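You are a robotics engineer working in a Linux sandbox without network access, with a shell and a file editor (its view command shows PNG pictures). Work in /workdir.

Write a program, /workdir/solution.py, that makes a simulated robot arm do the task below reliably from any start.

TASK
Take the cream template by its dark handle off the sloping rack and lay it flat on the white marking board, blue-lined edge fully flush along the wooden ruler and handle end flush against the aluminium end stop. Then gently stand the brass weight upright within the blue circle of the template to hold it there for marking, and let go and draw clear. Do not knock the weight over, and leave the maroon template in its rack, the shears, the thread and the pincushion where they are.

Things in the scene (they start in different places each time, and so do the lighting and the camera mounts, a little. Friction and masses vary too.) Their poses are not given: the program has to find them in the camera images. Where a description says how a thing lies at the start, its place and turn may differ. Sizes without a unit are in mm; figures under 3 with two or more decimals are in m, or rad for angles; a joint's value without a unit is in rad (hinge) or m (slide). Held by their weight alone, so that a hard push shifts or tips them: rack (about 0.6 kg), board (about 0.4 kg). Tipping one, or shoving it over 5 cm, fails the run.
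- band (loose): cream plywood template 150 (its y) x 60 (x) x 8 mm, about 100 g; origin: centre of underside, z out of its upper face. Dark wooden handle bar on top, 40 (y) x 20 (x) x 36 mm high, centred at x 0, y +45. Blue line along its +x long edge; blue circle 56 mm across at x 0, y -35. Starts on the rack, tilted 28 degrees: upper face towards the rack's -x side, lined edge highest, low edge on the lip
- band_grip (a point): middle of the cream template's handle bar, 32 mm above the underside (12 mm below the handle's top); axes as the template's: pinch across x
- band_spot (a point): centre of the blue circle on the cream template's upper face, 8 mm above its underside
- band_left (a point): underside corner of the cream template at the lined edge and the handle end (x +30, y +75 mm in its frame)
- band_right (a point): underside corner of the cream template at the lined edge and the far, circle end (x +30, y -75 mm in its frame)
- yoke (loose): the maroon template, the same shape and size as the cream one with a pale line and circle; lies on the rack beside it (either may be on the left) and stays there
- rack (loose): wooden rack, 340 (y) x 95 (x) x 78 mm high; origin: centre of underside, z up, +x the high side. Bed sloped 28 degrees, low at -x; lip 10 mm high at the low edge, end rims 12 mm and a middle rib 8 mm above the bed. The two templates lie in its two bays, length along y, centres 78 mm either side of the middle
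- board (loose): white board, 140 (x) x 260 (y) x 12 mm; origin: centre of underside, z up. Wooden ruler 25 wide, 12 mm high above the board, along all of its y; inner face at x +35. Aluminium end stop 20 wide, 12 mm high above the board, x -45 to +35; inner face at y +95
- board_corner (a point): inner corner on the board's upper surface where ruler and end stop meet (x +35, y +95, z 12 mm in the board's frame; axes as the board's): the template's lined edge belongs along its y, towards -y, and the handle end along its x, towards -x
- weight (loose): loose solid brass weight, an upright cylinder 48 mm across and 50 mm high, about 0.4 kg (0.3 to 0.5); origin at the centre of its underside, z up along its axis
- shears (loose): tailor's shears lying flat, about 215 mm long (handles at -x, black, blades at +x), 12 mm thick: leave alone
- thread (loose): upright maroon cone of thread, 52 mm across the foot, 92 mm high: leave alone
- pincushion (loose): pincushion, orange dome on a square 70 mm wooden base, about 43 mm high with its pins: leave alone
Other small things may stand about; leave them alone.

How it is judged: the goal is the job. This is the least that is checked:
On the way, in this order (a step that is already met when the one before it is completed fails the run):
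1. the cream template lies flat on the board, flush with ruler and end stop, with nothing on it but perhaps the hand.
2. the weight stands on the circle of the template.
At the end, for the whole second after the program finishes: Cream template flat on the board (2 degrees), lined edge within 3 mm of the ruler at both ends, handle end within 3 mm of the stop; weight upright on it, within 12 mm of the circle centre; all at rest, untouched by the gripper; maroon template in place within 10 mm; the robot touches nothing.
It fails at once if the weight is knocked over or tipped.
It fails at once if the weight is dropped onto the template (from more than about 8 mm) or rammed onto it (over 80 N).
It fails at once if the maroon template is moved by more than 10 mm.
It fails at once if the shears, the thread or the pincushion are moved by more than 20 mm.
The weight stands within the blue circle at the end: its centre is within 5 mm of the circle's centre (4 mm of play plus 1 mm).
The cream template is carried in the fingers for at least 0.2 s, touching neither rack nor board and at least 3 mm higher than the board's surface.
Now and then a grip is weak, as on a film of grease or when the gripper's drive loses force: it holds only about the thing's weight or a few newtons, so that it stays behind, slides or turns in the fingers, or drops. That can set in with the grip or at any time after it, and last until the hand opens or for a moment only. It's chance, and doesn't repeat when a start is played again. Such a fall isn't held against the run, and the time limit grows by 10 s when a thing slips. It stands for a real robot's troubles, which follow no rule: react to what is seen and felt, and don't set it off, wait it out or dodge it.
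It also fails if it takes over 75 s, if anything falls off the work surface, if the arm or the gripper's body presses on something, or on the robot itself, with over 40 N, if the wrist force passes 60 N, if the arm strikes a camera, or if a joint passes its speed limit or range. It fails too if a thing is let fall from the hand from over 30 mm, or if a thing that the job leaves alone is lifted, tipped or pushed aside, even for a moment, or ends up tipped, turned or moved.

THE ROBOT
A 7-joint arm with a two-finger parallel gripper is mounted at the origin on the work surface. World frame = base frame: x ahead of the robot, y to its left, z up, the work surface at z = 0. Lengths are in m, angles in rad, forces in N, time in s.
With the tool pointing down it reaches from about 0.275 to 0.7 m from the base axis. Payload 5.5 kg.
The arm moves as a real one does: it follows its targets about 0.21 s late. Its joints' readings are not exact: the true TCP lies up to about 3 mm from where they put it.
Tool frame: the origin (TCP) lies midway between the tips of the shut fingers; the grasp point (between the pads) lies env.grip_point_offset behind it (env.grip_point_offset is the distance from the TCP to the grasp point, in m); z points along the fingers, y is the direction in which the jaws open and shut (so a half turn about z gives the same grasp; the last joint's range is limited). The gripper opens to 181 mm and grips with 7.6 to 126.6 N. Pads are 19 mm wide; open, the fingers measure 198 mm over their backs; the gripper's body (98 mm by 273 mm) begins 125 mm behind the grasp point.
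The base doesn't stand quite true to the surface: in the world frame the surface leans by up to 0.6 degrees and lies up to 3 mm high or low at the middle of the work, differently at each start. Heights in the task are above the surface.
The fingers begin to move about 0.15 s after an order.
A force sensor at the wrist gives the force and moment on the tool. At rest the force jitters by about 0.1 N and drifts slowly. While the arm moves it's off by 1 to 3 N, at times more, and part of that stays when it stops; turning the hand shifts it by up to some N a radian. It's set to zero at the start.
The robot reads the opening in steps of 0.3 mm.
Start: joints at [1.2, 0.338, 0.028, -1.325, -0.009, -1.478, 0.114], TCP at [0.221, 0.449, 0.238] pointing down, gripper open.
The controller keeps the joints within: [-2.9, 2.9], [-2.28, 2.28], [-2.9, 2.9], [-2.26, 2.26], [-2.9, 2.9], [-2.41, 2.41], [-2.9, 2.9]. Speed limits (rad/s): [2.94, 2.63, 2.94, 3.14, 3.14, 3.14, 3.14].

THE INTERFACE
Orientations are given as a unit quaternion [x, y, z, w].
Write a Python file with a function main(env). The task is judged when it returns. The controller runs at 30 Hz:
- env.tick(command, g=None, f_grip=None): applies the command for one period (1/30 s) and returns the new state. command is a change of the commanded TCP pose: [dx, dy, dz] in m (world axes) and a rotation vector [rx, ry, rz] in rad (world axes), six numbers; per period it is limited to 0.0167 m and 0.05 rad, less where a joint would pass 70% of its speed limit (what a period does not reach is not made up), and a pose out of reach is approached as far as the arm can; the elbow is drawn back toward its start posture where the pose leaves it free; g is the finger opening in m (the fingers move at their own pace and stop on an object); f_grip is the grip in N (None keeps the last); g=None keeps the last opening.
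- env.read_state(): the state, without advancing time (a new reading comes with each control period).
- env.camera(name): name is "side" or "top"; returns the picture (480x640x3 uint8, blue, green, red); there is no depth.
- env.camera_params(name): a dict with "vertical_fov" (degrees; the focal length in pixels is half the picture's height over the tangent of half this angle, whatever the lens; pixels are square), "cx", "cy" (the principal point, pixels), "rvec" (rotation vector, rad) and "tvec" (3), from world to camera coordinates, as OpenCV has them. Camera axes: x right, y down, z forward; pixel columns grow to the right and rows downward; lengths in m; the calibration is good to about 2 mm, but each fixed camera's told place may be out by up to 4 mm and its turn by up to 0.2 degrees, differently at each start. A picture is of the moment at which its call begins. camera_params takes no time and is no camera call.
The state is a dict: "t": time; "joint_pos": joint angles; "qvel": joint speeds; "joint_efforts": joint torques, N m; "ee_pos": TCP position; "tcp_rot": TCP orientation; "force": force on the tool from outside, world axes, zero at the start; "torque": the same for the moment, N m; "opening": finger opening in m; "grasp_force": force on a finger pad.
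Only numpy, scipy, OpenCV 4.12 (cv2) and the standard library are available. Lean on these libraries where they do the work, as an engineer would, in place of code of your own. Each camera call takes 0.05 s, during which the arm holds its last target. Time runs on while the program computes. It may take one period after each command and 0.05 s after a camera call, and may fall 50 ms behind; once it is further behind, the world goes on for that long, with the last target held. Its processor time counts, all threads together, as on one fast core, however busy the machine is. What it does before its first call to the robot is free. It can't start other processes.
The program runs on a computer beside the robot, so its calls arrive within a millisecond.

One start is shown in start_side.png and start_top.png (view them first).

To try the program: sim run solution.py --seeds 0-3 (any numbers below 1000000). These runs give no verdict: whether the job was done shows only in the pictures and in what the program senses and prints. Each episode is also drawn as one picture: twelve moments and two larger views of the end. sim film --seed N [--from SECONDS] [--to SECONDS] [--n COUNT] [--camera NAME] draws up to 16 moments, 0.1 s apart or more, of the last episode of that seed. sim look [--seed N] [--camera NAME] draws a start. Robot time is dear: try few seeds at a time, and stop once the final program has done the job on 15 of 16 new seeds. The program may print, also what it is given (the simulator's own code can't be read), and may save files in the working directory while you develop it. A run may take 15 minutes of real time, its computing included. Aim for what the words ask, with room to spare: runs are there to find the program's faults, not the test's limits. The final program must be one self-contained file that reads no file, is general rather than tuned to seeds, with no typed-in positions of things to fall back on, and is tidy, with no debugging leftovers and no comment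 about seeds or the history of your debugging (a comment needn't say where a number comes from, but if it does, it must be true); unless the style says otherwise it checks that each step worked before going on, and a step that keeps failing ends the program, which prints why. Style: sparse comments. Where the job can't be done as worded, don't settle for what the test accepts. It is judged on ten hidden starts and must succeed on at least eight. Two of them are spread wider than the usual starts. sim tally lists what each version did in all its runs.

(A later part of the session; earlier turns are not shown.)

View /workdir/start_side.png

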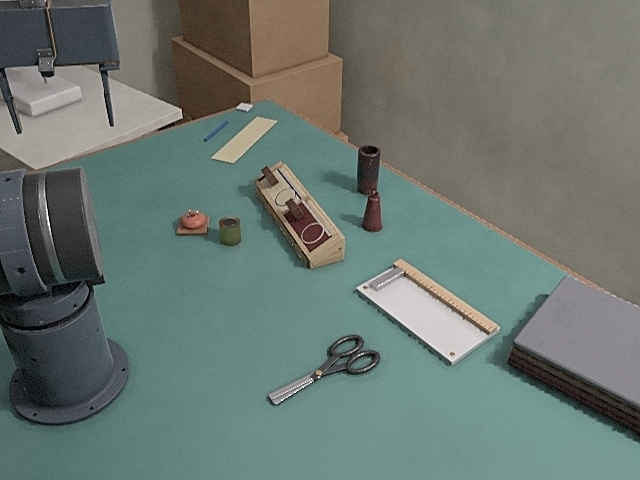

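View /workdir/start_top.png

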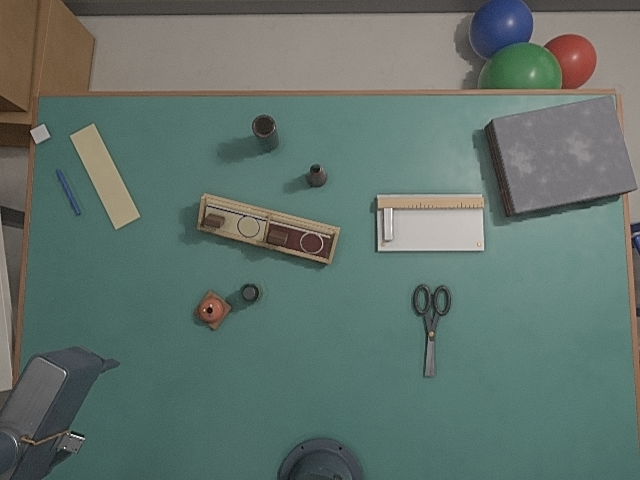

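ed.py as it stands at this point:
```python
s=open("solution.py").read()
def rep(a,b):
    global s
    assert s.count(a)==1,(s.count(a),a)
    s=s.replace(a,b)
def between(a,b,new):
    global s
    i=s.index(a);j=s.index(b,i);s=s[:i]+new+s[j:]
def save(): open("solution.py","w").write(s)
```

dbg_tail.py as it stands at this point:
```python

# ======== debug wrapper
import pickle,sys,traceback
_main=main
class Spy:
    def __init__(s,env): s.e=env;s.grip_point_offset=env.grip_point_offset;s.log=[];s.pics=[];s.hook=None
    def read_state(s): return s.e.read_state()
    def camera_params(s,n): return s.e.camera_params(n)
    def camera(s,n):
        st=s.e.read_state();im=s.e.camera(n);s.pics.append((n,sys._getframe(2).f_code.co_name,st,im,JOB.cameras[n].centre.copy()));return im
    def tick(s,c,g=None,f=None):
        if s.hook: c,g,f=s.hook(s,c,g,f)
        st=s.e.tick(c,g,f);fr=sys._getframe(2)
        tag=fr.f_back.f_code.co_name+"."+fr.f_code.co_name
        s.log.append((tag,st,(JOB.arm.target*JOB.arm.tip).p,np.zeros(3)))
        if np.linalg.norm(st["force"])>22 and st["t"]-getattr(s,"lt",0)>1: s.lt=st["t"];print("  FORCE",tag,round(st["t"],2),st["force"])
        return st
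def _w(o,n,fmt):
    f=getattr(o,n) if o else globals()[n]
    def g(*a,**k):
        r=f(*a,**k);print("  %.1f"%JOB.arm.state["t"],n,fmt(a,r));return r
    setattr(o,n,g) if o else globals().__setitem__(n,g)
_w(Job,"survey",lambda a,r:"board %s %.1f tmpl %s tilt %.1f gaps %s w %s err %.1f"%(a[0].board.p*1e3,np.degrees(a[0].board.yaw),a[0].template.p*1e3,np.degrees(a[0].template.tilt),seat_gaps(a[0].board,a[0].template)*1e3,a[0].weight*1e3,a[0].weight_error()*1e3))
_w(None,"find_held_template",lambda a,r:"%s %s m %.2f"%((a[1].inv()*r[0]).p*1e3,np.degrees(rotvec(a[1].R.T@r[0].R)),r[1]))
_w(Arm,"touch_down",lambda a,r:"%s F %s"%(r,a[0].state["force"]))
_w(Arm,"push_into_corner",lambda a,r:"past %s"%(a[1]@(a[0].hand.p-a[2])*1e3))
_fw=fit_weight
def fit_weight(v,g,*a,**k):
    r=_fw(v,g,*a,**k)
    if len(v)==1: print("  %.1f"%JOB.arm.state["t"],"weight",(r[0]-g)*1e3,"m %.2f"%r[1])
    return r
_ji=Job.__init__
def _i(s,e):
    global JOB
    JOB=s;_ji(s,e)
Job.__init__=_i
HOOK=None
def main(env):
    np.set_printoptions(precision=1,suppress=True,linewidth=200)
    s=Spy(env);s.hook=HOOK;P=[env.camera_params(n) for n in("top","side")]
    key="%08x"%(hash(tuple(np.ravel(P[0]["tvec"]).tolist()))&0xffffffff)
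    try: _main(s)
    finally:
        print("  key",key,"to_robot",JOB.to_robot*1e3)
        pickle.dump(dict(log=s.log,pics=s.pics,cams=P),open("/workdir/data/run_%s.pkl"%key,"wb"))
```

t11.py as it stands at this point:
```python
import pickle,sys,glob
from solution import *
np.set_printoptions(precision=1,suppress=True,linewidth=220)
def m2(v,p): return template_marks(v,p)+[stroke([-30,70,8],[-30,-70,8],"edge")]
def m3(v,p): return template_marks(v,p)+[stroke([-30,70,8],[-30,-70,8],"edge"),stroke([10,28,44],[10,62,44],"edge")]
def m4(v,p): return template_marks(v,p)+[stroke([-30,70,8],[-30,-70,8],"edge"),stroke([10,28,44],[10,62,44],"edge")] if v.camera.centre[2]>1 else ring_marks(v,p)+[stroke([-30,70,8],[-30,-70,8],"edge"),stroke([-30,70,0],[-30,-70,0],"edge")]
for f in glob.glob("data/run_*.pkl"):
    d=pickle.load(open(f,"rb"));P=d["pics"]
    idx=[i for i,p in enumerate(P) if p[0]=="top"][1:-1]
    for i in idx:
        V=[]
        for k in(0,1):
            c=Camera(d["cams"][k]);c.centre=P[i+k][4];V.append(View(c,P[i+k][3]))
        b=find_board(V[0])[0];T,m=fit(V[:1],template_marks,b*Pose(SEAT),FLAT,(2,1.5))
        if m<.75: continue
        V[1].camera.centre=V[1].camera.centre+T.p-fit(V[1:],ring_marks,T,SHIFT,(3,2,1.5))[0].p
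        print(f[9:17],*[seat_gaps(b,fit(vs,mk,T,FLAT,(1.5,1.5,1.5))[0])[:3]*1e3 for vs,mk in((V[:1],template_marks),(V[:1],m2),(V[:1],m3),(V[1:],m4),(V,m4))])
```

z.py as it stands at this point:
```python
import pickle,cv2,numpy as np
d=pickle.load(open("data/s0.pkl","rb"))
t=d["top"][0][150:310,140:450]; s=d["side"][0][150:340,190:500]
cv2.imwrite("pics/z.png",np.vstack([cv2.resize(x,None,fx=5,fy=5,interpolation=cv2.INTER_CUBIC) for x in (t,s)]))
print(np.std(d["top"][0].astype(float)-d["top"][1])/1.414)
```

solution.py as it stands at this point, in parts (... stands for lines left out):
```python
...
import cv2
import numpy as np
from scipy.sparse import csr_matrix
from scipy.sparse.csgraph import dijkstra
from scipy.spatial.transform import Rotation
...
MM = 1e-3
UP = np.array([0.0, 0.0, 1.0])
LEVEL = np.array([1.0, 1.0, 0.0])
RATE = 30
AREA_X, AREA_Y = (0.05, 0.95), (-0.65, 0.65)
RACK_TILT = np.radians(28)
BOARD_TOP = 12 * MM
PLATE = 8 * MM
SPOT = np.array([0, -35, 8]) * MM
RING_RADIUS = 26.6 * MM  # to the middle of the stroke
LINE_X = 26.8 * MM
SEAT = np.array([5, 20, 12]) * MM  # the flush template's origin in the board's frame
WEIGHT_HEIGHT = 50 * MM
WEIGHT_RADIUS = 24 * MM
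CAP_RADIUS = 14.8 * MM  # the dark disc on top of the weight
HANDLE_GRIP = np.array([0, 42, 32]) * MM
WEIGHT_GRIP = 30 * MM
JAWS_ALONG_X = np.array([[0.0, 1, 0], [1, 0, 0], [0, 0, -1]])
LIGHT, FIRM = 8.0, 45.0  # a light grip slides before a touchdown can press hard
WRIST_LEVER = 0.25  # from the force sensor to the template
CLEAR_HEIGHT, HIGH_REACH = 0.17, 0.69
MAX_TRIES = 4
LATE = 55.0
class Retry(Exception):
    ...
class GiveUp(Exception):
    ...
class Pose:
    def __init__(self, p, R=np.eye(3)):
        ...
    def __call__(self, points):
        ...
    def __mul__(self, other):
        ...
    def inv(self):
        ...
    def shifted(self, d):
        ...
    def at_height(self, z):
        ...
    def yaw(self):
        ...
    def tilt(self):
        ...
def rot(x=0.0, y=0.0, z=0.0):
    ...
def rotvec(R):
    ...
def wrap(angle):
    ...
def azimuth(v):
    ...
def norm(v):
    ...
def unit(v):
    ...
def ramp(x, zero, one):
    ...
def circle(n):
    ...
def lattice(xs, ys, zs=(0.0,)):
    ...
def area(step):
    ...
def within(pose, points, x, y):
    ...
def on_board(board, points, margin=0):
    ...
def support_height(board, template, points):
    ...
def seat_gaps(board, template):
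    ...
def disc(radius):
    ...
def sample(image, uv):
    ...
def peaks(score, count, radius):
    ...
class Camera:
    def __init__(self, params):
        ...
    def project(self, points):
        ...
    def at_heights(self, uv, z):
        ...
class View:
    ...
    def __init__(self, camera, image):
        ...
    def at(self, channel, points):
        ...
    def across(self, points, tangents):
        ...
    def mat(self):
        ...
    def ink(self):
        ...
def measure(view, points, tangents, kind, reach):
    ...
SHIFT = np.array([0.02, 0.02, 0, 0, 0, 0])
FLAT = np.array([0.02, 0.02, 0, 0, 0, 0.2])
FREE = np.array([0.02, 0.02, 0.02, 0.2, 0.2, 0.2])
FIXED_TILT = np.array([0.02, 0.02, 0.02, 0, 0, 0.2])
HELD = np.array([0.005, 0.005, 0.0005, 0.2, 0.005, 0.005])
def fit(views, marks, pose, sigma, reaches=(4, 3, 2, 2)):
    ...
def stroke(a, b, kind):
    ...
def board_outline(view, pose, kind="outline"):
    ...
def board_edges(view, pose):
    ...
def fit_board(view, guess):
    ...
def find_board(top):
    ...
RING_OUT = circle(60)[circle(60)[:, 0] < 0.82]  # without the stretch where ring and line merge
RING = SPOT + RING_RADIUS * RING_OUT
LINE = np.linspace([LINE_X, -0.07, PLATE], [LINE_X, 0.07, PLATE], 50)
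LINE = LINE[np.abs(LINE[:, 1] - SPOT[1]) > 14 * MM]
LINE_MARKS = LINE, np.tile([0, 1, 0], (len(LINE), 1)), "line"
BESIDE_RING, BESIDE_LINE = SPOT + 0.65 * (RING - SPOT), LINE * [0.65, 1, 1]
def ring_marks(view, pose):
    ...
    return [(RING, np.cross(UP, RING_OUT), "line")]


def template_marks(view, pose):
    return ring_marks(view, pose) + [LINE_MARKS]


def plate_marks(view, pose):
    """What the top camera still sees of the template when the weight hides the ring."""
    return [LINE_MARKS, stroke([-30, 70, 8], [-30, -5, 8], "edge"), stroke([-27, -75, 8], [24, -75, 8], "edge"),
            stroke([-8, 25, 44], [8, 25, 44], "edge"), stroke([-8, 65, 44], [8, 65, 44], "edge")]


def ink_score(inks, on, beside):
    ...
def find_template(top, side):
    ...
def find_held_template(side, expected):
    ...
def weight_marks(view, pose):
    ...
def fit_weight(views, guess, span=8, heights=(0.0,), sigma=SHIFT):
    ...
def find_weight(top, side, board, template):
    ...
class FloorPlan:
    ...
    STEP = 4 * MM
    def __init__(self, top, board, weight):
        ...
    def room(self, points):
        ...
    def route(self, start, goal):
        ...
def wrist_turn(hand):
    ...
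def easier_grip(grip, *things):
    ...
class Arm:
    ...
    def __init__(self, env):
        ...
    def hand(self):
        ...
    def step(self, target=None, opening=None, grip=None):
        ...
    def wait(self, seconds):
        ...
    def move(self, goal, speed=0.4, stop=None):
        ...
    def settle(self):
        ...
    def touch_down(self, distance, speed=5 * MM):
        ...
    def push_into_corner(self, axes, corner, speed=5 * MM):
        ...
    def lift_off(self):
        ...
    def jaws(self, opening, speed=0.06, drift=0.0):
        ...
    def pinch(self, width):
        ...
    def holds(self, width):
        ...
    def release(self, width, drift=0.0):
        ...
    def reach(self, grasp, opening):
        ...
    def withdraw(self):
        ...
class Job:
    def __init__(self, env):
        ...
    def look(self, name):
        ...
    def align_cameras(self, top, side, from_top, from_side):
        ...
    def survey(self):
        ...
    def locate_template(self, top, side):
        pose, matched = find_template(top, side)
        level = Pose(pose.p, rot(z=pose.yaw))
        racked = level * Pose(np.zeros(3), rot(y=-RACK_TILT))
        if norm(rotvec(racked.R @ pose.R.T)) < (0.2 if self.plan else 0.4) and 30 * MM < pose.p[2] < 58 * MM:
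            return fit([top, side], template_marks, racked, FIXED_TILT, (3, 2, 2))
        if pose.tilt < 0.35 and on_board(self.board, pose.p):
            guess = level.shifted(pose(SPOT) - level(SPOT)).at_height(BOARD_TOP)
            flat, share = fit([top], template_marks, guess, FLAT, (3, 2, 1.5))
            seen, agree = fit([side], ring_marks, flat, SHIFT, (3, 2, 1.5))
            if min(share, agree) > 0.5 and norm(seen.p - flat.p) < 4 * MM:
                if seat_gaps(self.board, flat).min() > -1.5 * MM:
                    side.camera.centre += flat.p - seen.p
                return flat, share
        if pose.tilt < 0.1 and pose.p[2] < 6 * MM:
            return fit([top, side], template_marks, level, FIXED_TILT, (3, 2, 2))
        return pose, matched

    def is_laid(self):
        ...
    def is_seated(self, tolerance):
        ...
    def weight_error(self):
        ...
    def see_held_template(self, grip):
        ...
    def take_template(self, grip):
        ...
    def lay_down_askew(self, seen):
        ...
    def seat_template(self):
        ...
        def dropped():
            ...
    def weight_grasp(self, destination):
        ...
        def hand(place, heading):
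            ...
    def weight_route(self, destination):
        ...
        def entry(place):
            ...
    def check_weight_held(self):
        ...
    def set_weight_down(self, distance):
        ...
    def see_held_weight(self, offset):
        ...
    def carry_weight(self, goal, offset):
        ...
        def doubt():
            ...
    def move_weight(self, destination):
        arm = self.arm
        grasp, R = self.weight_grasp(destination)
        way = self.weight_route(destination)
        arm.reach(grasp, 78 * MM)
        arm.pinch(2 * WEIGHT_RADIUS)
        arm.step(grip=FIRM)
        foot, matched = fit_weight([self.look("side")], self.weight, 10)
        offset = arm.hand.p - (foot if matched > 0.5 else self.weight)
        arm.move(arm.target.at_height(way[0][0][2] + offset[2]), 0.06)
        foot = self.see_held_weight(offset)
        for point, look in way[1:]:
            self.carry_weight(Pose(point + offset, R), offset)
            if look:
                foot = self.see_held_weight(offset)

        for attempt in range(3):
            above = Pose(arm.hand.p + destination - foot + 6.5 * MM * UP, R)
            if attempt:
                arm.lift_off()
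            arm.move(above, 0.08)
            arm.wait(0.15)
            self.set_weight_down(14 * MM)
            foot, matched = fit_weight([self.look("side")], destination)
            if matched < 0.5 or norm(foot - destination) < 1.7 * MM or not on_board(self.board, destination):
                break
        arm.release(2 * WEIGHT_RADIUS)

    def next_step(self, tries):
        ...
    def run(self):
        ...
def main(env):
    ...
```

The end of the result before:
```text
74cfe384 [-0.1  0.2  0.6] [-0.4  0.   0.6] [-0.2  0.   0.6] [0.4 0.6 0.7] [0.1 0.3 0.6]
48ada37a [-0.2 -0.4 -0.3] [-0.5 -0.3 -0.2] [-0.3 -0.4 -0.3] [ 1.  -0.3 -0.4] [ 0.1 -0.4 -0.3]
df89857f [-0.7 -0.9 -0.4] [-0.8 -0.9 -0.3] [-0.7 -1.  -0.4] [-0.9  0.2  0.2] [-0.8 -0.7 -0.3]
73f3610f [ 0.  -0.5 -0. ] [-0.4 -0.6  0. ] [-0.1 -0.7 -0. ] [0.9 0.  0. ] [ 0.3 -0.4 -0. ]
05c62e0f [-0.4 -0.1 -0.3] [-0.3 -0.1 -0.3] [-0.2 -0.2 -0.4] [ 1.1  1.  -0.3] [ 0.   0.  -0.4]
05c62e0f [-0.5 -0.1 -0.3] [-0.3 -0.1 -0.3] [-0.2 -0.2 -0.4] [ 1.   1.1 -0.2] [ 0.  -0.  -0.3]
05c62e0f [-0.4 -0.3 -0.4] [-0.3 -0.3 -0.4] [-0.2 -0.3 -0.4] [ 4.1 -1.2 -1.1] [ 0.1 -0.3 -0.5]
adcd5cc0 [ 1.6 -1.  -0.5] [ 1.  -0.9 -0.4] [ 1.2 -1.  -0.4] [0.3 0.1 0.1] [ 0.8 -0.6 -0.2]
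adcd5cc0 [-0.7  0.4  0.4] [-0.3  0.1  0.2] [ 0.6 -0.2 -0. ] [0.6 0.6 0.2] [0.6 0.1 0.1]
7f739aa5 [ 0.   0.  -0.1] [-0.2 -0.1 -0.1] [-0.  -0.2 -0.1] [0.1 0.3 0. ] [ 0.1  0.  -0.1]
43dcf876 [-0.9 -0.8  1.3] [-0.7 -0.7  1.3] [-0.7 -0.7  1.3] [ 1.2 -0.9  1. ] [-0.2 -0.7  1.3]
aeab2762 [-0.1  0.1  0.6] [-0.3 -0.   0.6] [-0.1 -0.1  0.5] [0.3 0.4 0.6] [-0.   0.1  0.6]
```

```bash
cd /workdir; python3 - <<'E'
from ed import *
import ed
rep('''def plate_marks(view, pose):''','''def laid_marks(view, pose):
    return template_marks(view, pose) + [stroke([-30, 70, 8], [-30, -70, 8], "edge")]


def plate_marks(view, pose):''')
rep("fit([top], template_marks, guess, FLAT, (3, 2, 1.5))","fit([top], laid_marks, guess, FLAT, (3, 2, 1.5, 1.5))")
ed.save()
s=open("dbg_tail.py").read()
s=s.replace('_fw=fit_weight','_w(Job,"see_held_weight",lambda a,r:"%s z %.1f"%((r-a[0].arm.hand.p+a[1])*1e3,r[2]*1e3))\n_fw=fit_weight').replace("if len(v)==1: print","if len(v)==1 and len(a)<2: print").replace('"m %.2f"%r[1])\n','"m %.2f"%r[1],"hand",JOB.arm.hand.p*1e3)\n')
open("dbg_tail.py","w").write(s)
E
cat solution.py dbg_tail.py > dbg.py; for s in 27 35 3 11; do sim run dbg.py --seeds $s | grep -v -E "drawn|^1 run|printed|find_held" > out$s.txt & done; wait; cat out27.txt out35.txt out3.txt out11.txt
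```

```text
seed 27: ran (34.56 s, 1.31 s of it while the program computed)
  peaks (forces smoothed over 0.04 s; joint_speed as a share of its limit): {'wrist_N': 22.97, 'joint_speed': 0.62}
      0.0 survey board [570.8 242.8   0. ] -7.5 tmpl [598.2 -87.4  41.8] tilt 28.0 gaps [-83.6 -37.9 355.3 339.3] w [433.9 179.7  -0.5] err 334.7
      12.6 touch_down True F [-1.1  1.2  7. ]
      15.7 push_into_corner past [1.7 0.8]
      18.8 survey board [573.7 243.8   0. ] -7.8 tmpl [582.3 263.   12. ] tilt 0.0 gaps [-0.9 -0.9 -0.3 -0.3] w [433.9 179.7  -0.5] err 153.0
      23.6 weight [ 0.2 -0.5 -0. ] m 0.82 hand [434.9 179.7  28.9]
      24.5 see_held_weight [ 0.  -0.   0.3] z 12.4
      26.1 see_held_weight [ 0.1 -0.  -0.1] z 32.3
      27.8 see_held_weight [-0.   0.  -0.7] z 31.8
      FORCE touch_down.wait 29.88 [-5.8  0.3 22.5]
      29.9 touch_down True F [-5.8  0.3 22.5]
      29.9 weight [ 0.7  0.1 -0. ] m 0.87 hand [578.4 228.9  50.5]
      32.9 survey board [573.7 243.8   0. ] -7.8 tmpl [582.2 262.5  12. ] tilt 0.0 gaps [-0.8 -1.   0.3  0.3] w [578.5 229.4  20. ] err 1.9
    Done: gaps at ruler and stop [-0.8 -1.   0.3  0.3] mm, weight 1.9 mm off centre
      key df89857f to_robot [ 0.8 -0.1  0. ]
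seed 35: ran (38.67 s, 1.32 s of it while the program computed)
  peaks (forces smoothed over 0.04 s; joint_speed as a share of its limit): {'wrist_N': 29.05, 'joint_speed': 0.63}
      0.0 survey board [676.5  79.9  -0. ] 10.3 tmpl [509.1 -13.   46.1] tilt 28.0 gaps [171.3 210.   91.   77.3] w [415.8 134.6   1.3] err 208.4
      14.1 touch_down True F [-1.4  0.3 13. ]
      16.9 push_into_corner past [0.6 1.2]
      20.2 survey board [677.3  82.4   0. ] 10.0 tmpl [678.9 103.3  12. ] tilt 0.0 gaps [-0.2 -0.1 -0.3 -0.3] w [415.3 133.9   2. ] err 277.8
      FORCE <lambda>.move_weight 25.11 [-5.4  1.5 23.7]
      25.1 weight [ 0.   0.5 -0. ] m 0.93 hand [416.  134.2  32.7]
      26.0 see_held_weight [ 0.2 -0.1 -0.6] z 16.2
      28.0 see_held_weight [-1.1  0.8 -2.2] z 32.1
      30.8 see_held_weight [-1.6  1.4 -2.4] z 32.6
      33.6 touch_down True F [-2.8  0.5  8.8]
      33.6 weight [-1.  -0.8 -0. ] m 0.90 hand [686.7  67.1  52.8]
      37.0 survey board [677.3  82.5   0. ] 10.0 tmpl [678.9 103.4  12. ] tilt 0.0 gaps [-0.2 -0.2 -0.3 -0.3] w [684.9  68.5  20. ] err 0.4
    Done: gaps at ruler and stop [-0.2 -0.2 -0.3 -0.3] mm, weight 0.4 mm off centre
      key 05c62e0f to_robot [1.8 0.3 0. ]
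seed 3: ran (38.67 s, 1.32 s of it while the program computed)
  peaks (forces smoothed over 0.04 s; joint_speed as a share of its limit): {'wrist_N': 16.8, 'joint_speed': 0.69}
      0.0 survey board [547.7 257.   -0. ] -8.6 tmpl [592.4 -71.5  45.9] tilt 28.0 gaps [ -44.5 -118.2  334.8  360.9] w [412.  101.5   0.7] err 285.4
      14.0 touch_down True F [-3.2  0.2 13.2]
      17.4 push_into_corner past [2.5 2.5]
      20.2 survey board [551.  258.1   0. ] -9.2 tmpl [559.3 277.1  12. ] tilt 0.0 gaps [-0.2 -0.1 -0.1 -0.1] w [411.6 101.5   1.1] err 201.1
      26.4 weight [ 0.8 -2.6 -0. ] m 0.82 hand [412.4 101.7  32.3]
      27.3 see_held_weight [-0.3  0.2 -0.2] z 15.7
      28.2 see_held_weight [-0.3  0.2 -0.3] z 33.9
      30.4 see_held_weight [-0.7  0.4 -3. ] z 31.6
      33.0 touch_down True F [-2.7 -0.5  9.5]
      33.0 weight [ 1.5  0.4 -0. ] m 0.82 hand [555.6 244.5  54.7]
      37.0 survey board [551.  258.1   0. ] -9.2 tmpl [559.2 276.9  12. ] tilt 0.0 gaps [-0.  -0.   0.2  0.2] w [556.2 243.7  20. ] err 3.0
    Done: gaps at ruler and stop [-0.  -0.   0.2  0.2] mm, weight 3.0 mm off centre
      key 7f739aa5 to_robot [ 0.2 -0.   0. ]
seed 11: ran (39.22 s, 1.27 s of it while the program computed)
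  peaks (forces smoothed over 0.04 s; joint_speed as a share of its limit): {'wrist_N': 17.91, 'joint_speed': 0.59}
      0.0 survey board [ 573.1 -238.1    0. ] -9.2 tmpl [460.5   2.5  43.2] tilt 28.0 gaps [ 126.3  196.1 -178.6 -203.2] w [414.5 182.1  -0.3] err 212.6
      12.8 touch_down True F [-0.  -0.9  2.3]
      15.9 push_into_corner past [1.1 1. ]
      19.5 survey board [ 574.4 -236.4   -0. ] -9.5 tmpl [ 582.8 -217.6   12. ] tilt 0.0 gaps [-0.2 -0.1  0.1  0.1] w [414.8 182.6  -0.8] err 464.4
      24.3 weight [-0.7  0.9 -0. ] m 0.80 hand [416.1 181.4  28.5]
      25.2 see_held_weight [ 0.1 -0.   0.1] z 11.9
      29.9 see_held_weight [ 0.7 -0.6  0.3] z 32.4
      31.7 see_held_weight [ 0.8 -0.9 -0.4] z 32.0
      33.7 touch_down True F [-2.8  2.7 13.5]
      33.7 weight [1.3 0.4 0. ] m 0.87 hand [ 578.  -254.3   51.1]
      37.6 survey board [ 574.4 -236.3   -0. ] -9.5 tmpl [ 582.9 -217.8   12. ] tilt 0.0 gaps [-0.1 -0.5  0.2  0.4] w [ 578.4 -252.    20. ] err 1.2
    Done: gaps at ruler and stop [-0.1 -0.5  0.2  0.4] mm, weight 1.2 mm off centre
      key 6c02bae4 to_robot [ 1.7 -0.3  0. ]
```

```bash
cd /workdir; cat > t12.py <<'E'
import pickle,sys,glob
from solution import *
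np.set_printoptions(precision=1,suppress=True,linewidth=220)
out=[]
for f in sorted(glob.glob("data/run_*.pkl"))[:int(sys.argv[1]) if len(sys.argv)>1 else 99]:
    d=pickle.load(open(f,"rb"));P=d["pics"]
    def V(i,cen=None):
        c=Camera(d["cams"][P[i][0]=="side"]);c.centre=P[i][4] if cen is None else cen;return View(c,P[i][3])
    idx=[i for i,p in enumerate(P) if p[0]=="top"]
    if len(idx)<3: continue
    t0,t1=V(idx[-2]),V(idx[-1]);b=find_board(t0)[0];T,m=fit([t0],laid_marks,b*Pose(SEAT),FLAT,(2,1.5,1.5));S=T(SPOT)
    if m<.8: continue
    s1,sh=V(-1),V(-3)
    cap=lambda v,p:weight_marks(v,p)[:1]
    wt=fit_weight([t1],S)[0]
    print(f[9:17],S[1].round(2),"held",(fit_weight([sh],S)[0]-S)[:2]*1e3,"side",(fit_weight([s1],S)[0]-S)[:2]*1e3,"top",(wt-S)[:2]*1e3,"topcap",(fit([t1],cap,Pose(wt),SHIFT,(1.5,1,1))[0].p-S)[:2]*1e3,"both",(fit_weight([t1,s1],S)[0]-S)[:2]*1e3)
    col=[]
    for v,im in((t1,P[idx[-1]][3]),(s1,P[-1][3])):
        g=lattice(np.arange(45,-45,-.3),np.arange(45,-45,-.3)).reshape(300,-1,3)*MM+S
        x=cv2.remap(im,v.project(g).astype(np.float32),None,cv2.INTER_CUBIC)
        for a in circle(24): cv2.circle(x,(int(150+80*a[0]),int(150+80*a[1])),1,(0,0,255),-1)
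        col.append(x)
    cv2.putText(col[0],f[9:13],(3,18),0,.6,(255,0,0),2);out.append(np.vstack(col))
while len(out)%6: out.append(out[0]*0)
cv2.imwrite("pics/z.png",np.vstack([np.hstack(out[i:i+6]) for i in range(0,min(len(out),18),6)]))
E
python3 t12.py
```

View /workdir/pics/z.png

```text
05c62e0f 0.07 held [-1.  -0.8] side [-0.8 -1. ] top [0.2 0. ] topcap [0.5 0.9] both [-0.  -0.3]
43dcf876 0.26 held [0.9 0.4] side [0.9 0.6] top [1.8 0.7] topcap [2.7 0.8] both [1.4 0.8]
48ada37a 0.13 held [1.4 0.9] side [1.6 1.1] top [-5.7 -4.2] topcap [-5.5 -4.4] both [1.7 1.4]
6c02bae4 -0.25 held [1.3 0.4] side [1.4 0.1] top [1.4 0.1] topcap [ 0.9 -0.6] both [1.4 0.1]
73f3610f -0.19 held [0.8 0.2] side [0.9 0.1] top [0.5 0.1] topcap [ 0.1 -0.6] both [0.7 0.1]
74cfe384 -0.28 held [-0.4 -0.1] side [-0.4 -0.2] top [ 0.3 -0.9] topcap [-0.3 -1.6] both [-0.2 -0.4]
7f739aa5 0.24 held [1.5 0.4] side [1.8 0.2] top [ 0.2 -8.6] topcap [ 2.3 -8.6] both [2.5 1.2]
adcd5cc0 -0.29 held [-1.2  0.4] side [-0.5  0.3] top [0.7 0.7] topcap [0.7 0.1] both [-0.   0.6]
aeab2762 -0.18 held [-1.1 -1. ] side [-0.7 -0.9] top [-0.6 -0.6] topcap [-0.8 -1.1] both [-0.6 -0.7]
df89857f 0.23 held [0.7 0.1] side [0.8 0.6] top [1.1 1.1] topcap [0.9 1.5] both [1.  1.1]
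```

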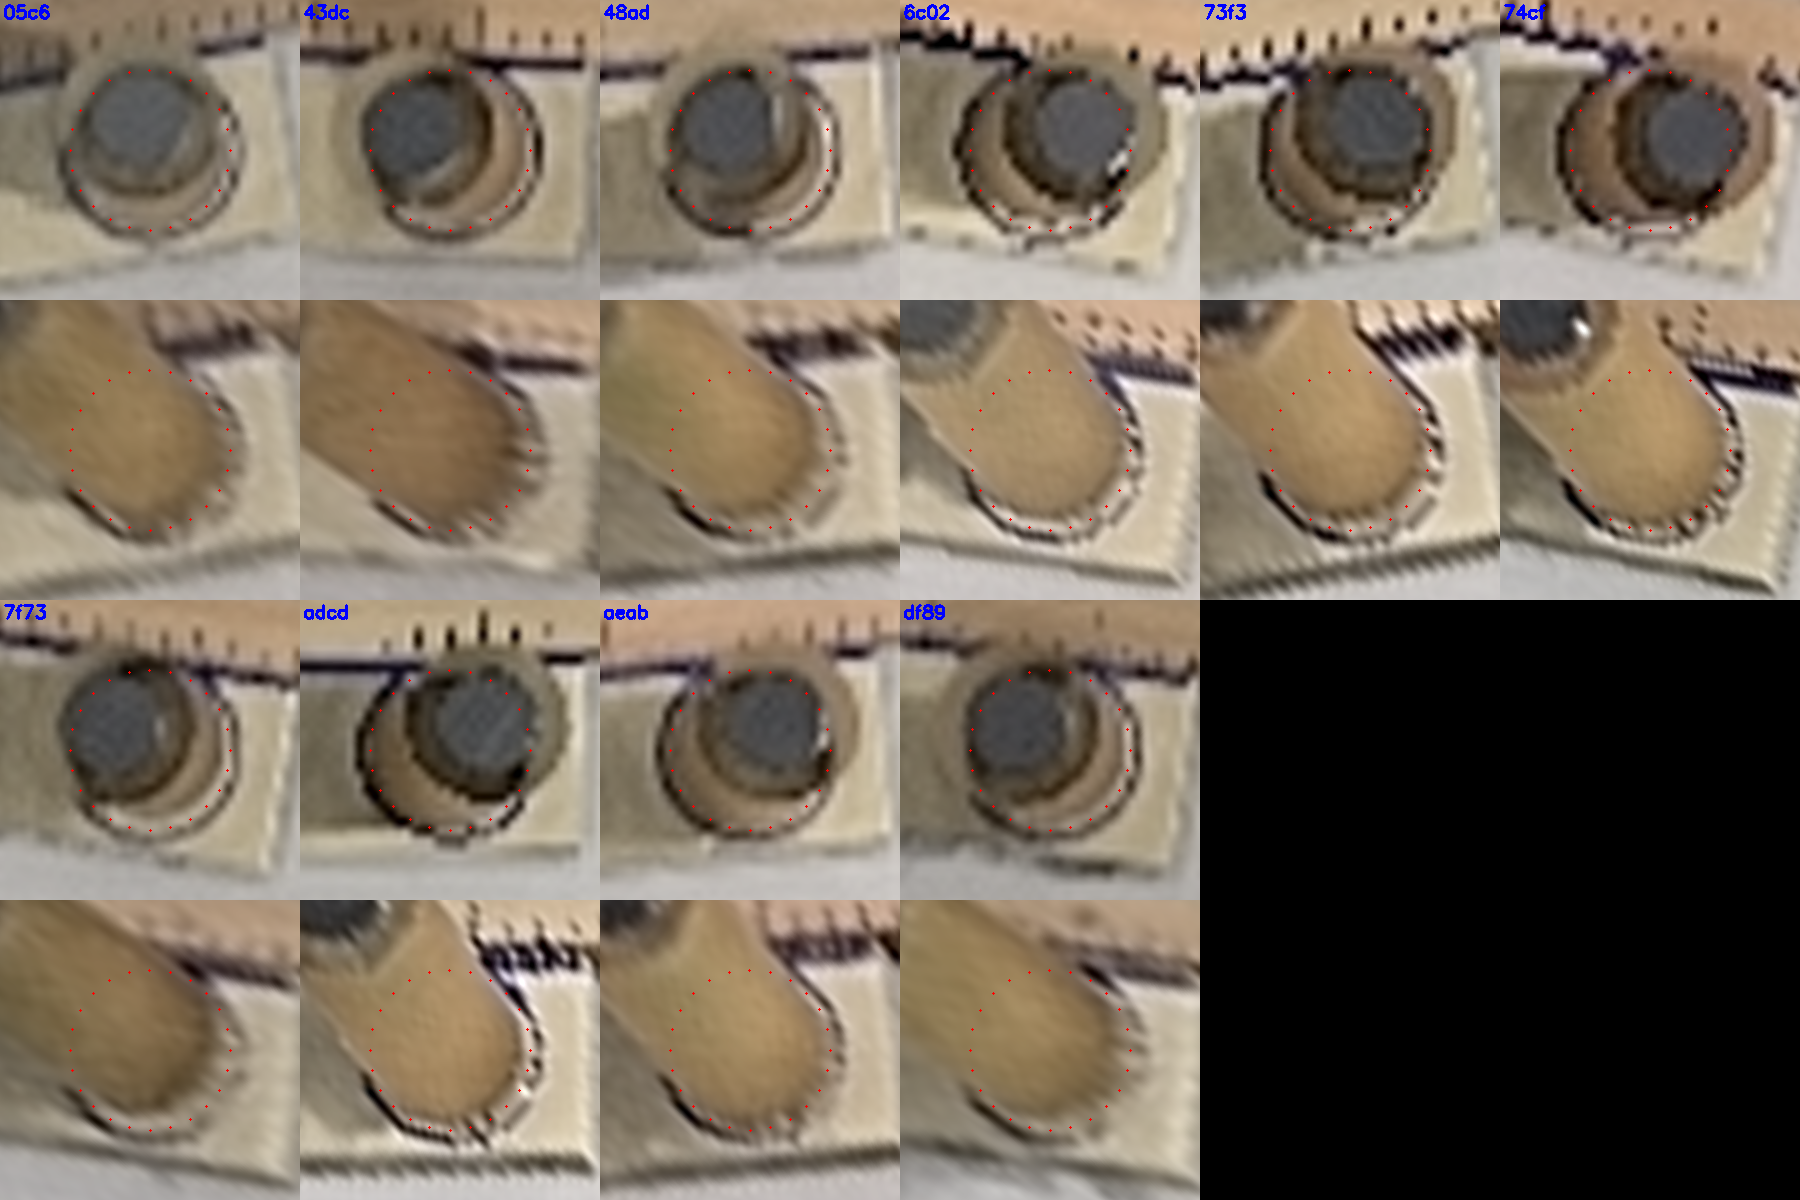

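```bash
cd /workdir; sed -i 's/norm(foot - destination) < 1.7 \* MM/norm(foot - destination) < 1.5 * MM/' solution.py
cat > mkfault.py <<'E'
import sys
name,cond,g,n=sys.argv[1:5]
open(f"f_{name}.py","w").write(open("solution.py").read()+open("dbg_tail.py").read()+f'''
_k=[None]
def HOOK(s,c,g,f):
    st=JOB.arm.state;p=st["ee_pos"];o=st["opening"];held=st["grasp_force"]>20
    if _k[0] is None and held and ({cond}): _k[0]=0;print("  FAULT",st["t"],p)
    if _k[0] is not None and _k[0]<={n}:
        if g is not None and g>0.001: _k[0]=10**6;return c,g,f
        _k[0]+=1
        return c,({g} if _k[0]<={n} else 0.0),f
    return c,g,f
''')
E
python3 mkfault.py a "o<.03 and p[2]>.15 and p[1]<.02" 0.028 12
python3 mkfault.py b "o<.03 and p[2]>.15 and p[1]>0" 0.0199 600
python3 mkfault.py c "o>.04 and p[1]>-.02" 0.052 12
python3 mkfault.py d "o<.03 and p[2]>.15 and p[1]>.2" 0.028 12
r(){ sim run f_$1.py --seeds $2 | grep -v -E "^1 run|printed" > out$1.txt; }
r a 2 & r b 4 & r c 19 & r d 7 & wait; cat outa.txt outb.txt outc.txt outd.txt
```

```text
seed 2: ran (68.81 s, 2.27 s of it while the program computed)
  peaks (forces smoothed over 0.04 s; joint_speed as a share of its limit): {'wrist_N': 38.61, 'joint_speed': 0.63}
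      0.0 survey board [ 546.2 -271.     0. ] -11.4 tmpl [624.1 174.8  47. ] tilt 28.0 gaps [  33.8    6.9 -435.9 -426.5] w [482.4 -34.8   1.9] err 228.2
      6.0 find_held_template [ 3.2  0.3 -0. ] [ 1.1  0.  -0.1] m 0.92
      FAULT 7.6583 [0.6 0.  0.2]
    9.2 s, trying to seat the template: the template slipped out of the fingers
      13.8 survey board [ 546.2 -270.9   -0. ] -11.4 tmpl [ 572.  -134.7   19.2] tilt 12.8 gaps [ -15.4   31.5 -103.6 -122.2] w [482.1 -34.7   1.8] err 151.0
    20.3 s, trying to seat the template: the template slipped out of the fingers
      24.4 survey board [ 546.3 -270.5   -0. ] -11.4 tmpl [ 577.8 -126.6   18.1] tilt 11.2 gaps [ -20.1   28.1 -112.3 -131.5] w [482.  -34.8   1.8] err 146.8
      30.9 find_held_template [ 1.9 -0.1  2.7] [-0.4  0.  -0.1] m 0.97
      34.7 find_held_template [2.3 0.1 3. ] [ 0.2  0.  -0. ] m 0.90
      36.1 find_held_template [2.5 0.5 3. ] [ 0.2  0.  -0. ] m 0.89
      38.4 touch_down True F [-0.3 -0.   9.4]
      41.0 push_into_corner past [0.7 1. ]
      44.7 survey board [ 547.9 -269.4    0. ] -11.8 tmpl [ 557.1 -251.3   12. ] tilt 0.0 gaps [-0.4 -0.2  0.4  0.3] w [482.2 -34.8   1.9] err 260.4
      FORCE <lambda>.move_weight 50.23 [-5.3  2.6 27.8]
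      50.2 weight [-1.2  0.1  0. ] m 0.89 hand [479.7 -32.9  30.6]
      51.1 see_held_weight [ 0.1 -0.  -0.3] z 14.4
      52.5 see_held_weight [ 0.2 -0.1 -0. ] z 32.2
      55.4 see_held_weight [-0.   0.1 -0.5] z 31.9
      57.6 touch_down True F [-3.3  3.5 15.7]
      57.6 weight [ 1.6  1.4 -0. ] m 0.93 hand [ 550.1 -282.8   49.4]
      FORCE move_weight.lift_off 57.84 [-4.6  4.1 22.4]
      60.4 touch_down True F [-2.8  2.2  9.3]
      60.4 weight [ 1.4  1.  -0. ] m 0.94 hand [ 549.8 -283.2   49.4]
      63.3 touch_down True F [-2.1  2.2  8.8]
      63.3 weight [1.5 1.1 0. ] m 0.94 hand [ 550.  -283.    49.4]
      67.1 survey board [ 547.9 -269.4    0. ] -11.8 tmpl [ 557.3 -251.4   12. ] tilt 0.0 gaps [-0.2 -0.8  0.4  0.6] w [ 551.7 -284.4   20. ] err 2.0
    Done: gaps at ruler and stop [-0.2 -0.8  0.4  0.6] mm, weight 2.0 mm off centre
      key 74cfe384 to_robot [-3.4  0.7 -0. ]
seed 2 drawn, picture: /workdir/pics/film_82_2.png
seed 4: ran (51.92 s, 1.83 s of it while the program computed)
  peaks (forces smoothed over 0.04 s; joint_speed as a share of its limit): {'wrist_N': 21.73, 'joint_speed': 0.63}
      0.0 survey board [604.1 220.1  -0. ] -0.8 tmpl [ 505.1 -141.5   45.6] tilt 28.0 gaps [ 86.5 119.2 390.6 379. ] w [408.8 127.7   1.1] err 318.2
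    6.4 s, trying to seat the template: the template slipped out of the fingers
      10.4 survey board [604.1 220.1   0. ] -0.9 tmpl [ 507.9 -140.6   45.3] tilt 28.0 gaps [ 82.7 117.5 390.2 377.9] w [408.9 127.6   0.9] err 317.6
      16.8 find_held_template [-2.8  4.8 -3. ] [ 0.6  0.  -0.3] m 0.99
      FAULT 18.1833 [0.5 0.  0.2]
      20.2 find_held_template [  8.1  67.7 -13.1] [72.3 -0.   0. ] m 0.19
      21.5 find_held_template [-3.   0.9  0. ] [ 0.4 -0.  -0. ] m 0.85
      23.9 touch_down True F [-2.2 -0.7 10.7]
      27.3 push_into_corner past [0.6 1.4]
      30.5 survey board [605.3 222.9   0. ] -1.4 tmpl [611.1 242.9  12. ] tilt 0.0 gaps [-0.3 -0.3 -0.2 -0.2] w [408.9 127.7   1. ] err 217.6
      35.4 weight [-0.5  0.7 -0. ] m 0.92 hand [410.8 126.4  29.4]
      36.2 see_held_weight [ 0.1 -0.   0.1] z 13.6
      38.0 see_held_weight [ 0.1 -0.1 -0.7] z 31.1
      39.7 see_held_weight [-0.2  0.2 -1.1] z 31.3
      41.4 touch_down True F [-4.6  0.3 17.4]
      41.4 weight [ 0.1 -2.8 -0. ] m 0.84 hand [613.7 204.3  52.4]
      FORCE move_weight.lift_off 41.57 [-6.  -0.6 21.5]
      44.2 touch_down True F [-3.4  0.6 12.3]
      44.2 weight [ 0.3 -1.6 -0. ] m 0.82 hand [614.2 205.7  52.4]
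      47.0 touch_down True F [-2.2 -1.   7.5]
      47.0 weight [ 0.3 -1.6 -0. ] m 0.85 hand [614.5 205.7  52.3]
      50.2 survey board [605.3 222.8   0. ] -1.4 tmpl [611.1 242.3  12. ] tilt 0.0 gaps [-0.2 -0.4  0.3  0.4] w [611.8 207.2  20. ] err 1.5
    Done: gaps at ruler and stop [-0.2 -0.4  0.3  0.4] mm, weight 1.5 mm off centre
      key 14feb8e8 to_robot [ 2.2 -0.   0. ]
seed 4 drawn, picture: /workdir/pics/film_81_4.png
seed 19: ran (55.64 s, 1.93 s of it while the program computed)
  peaks (forces smoothed over 0.04 s; joint_speed as a share of its limit): {'wrist_N': 37.68, 'joint_speed': 0.68}
      0.0 survey board [533.8 264.7  -0. ] 1.2 tmpl [ 537.9 -248.6   41.9] tilt 28.0 gaps [  4.2  26.7 538.1 530.2] w [425.2 -83.   -1.4] err 231.1
      9.0 find_held_template [ 0.7 -2.2  2.7] [ 0.5  0.  -0.2] m 0.99
      12.1 find_held_template [ 0.9 -1.5 -0. ] [ 0.5  0.  -0. ] m 0.85
      13.4 find_held_template [ 1.1 -0.6 -0. ] [ 0.9  0.  -0. ] m 0.85
      16.3 touch_down True F [-1.1  0.3  6.2]
      19.6 push_into_corner past [1.8 0.5]
      22.6 survey board [535.2 265.7   0. ] 0.9 tmpl [540.8 285.9  12. ] tilt 0.0 gaps [-0.9 -0.9 -0.1 -0.1] w [425.  -83.2  -1. ] err 354.4
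      27.9 weight [-1.9  0.8  0. ] m 0.93 hand [421.8 -83.6  29.6]
      28.8 see_held_weight [ 0.1 -0.1  0. ] z 13.2
      FAULT 29.5917 [ 0.4 -0.   0. ]
    30.3 s, trying to stand the weight on the circle: the weight slipped out of the fingers
      32.7 survey board [535.2 265.7   0. ] 0.9 tmpl [540.8 285.9  12. ] tilt 0.0 gaps [-1.  -0.9 -0.  -0.1] w [435.9  21.7  -1.1] err 253.1
      FORCE <lambda>.move_weight 37.85 [-5.   3.4 26.5]
      37.9 weight [-1.9  1.2 -0. ] m 0.91 hand [432.5  21.6  28.8]
      38.7 see_held_weight [-0.2  0.1  0. ] z 13.0
      40.3 see_held_weight [-0.3  0.2 -0.7] z 32.7
      42.5 see_held_weight [-0.7  0.4 -1.6] z 32.4
      45.1 touch_down True F [-3.2 -0.3 11.4]
      45.1 weight [-1.6 -1.4 -0. ] m 0.93 hand [539.5 248.6  51.1]
      48.0 touch_down True F [-2.4  0.4 10.4]
      48.0 weight [-1.5 -0.8 -0. ] m 0.93 hand [539.9 249.6  51.1]
      51.0 touch_down True F [-2.3 -0.3 10.6]
      51.0 weight [-0.9  0.  -0. ] m 0.90 hand [540.3 250.1  51.1]
      53.9 survey board [535.2 265.7   0. ] 0.9 tmpl [540.8 285.8  12. ] tilt 0.0 gaps [-0.9 -0.9  0.   0. ] w [541.1 251.9  20. ] err 1.1
    Done: gaps at ruler and stop [-0.9 -0.9  0.   0. ] mm, weight 1.1 mm off centre
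      key 4e71903e to_robot [-1.8 -0.  -0. ]
seed 19 drawn, picture: /workdir/pics/film_83_19.png
seed 7: ran (47.03 s, 1.89 s of it while the program computed)
  peaks (forces smoothed over 0.04 s; joint_speed as a share of its limit): {'wrist_N': 14.7, 'joint_speed': 0.63}
      0.0 survey board [502.2 283.    0. ] 8.1 tmpl [ 587.2 -115.3   41.8] tilt 28.0 gaps [-50.5  18.  446.8 422.5] w [442.8 -16.1  -1.2] err 190.9
      6.4 find_held_template [-2.3 -0.2 -0. ] [ 0.8  0.  -0.2] m 0.99
      FAULT 8.3333 [0.5 0.2 0.2]
    9.9 s, trying to seat the template: the template slipped out of the fingers
      12.9 survey board [502.2 283.    0. ] 8.2 tmpl [493.1 272.3  12. ] tilt 0.0 gaps [14.3 16.7 29.8 28.8] w [442.7 -16.2  -1.3] err 260.5
      18.6 find_held_template [-0.   1.6  0. ] [ 0.6 -0.   0. ] m 0.80
      19.3 find_held_template [ 0.1  2.  -0.2] [0.7 0.  0. ] m 0.80
      20.0 find_held_template [-0.2  1.3  0. ] [ 0.4 -0.   0. ] m 0.81
      24.2 touch_down False F [-1.5  0.6  6.8]
      27.2 push_into_corner past [1.3 1.2]
      30.1 survey board [504.7 285.9   0. ] 7.0 tmpl [507.7 306.5  12. ] tilt 0.0 gaps [-0.6 -0.4 -0.1 -0.1] w [442.4 -16.   -1.7] err 296.8
      35.3 weight [ 0.2 -0.1  0. ] m 0.91 hand [443.1 -16.3  27.9]
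      36.1 see_held_weight [-0.  0.  0.] z 11.5
      38.1 see_held_weight [-0.7  0.5  0. ] z 32.4
      40.2 see_held_weight [-1.   0.6 -0.1] z 32.5
      42.4 touch_down True F [-3.6 -0.7 11.5]
      42.4 weight [ 0.6  0.1 -0. ] m 0.88 hand [513.6 270.3  50.5]
      45.3 survey board [504.7 285.9   0. ] 7.0 tmpl [507.6 306.5  12. ] tilt 0.0 gaps [-0.4 -0.4 -0.1 -0.1] w [512.6 271.9  20. ] err 0.7
    Done: gaps at ruler and stop [-0.4 -0.4 -0.1 -0.1] mm, weight 0.7 mm off centre
      key d85397ca to_robot [0.8 0.1 0. ]
seed 7 drawn, picture: /workdir/pics/film_80_7.png
```

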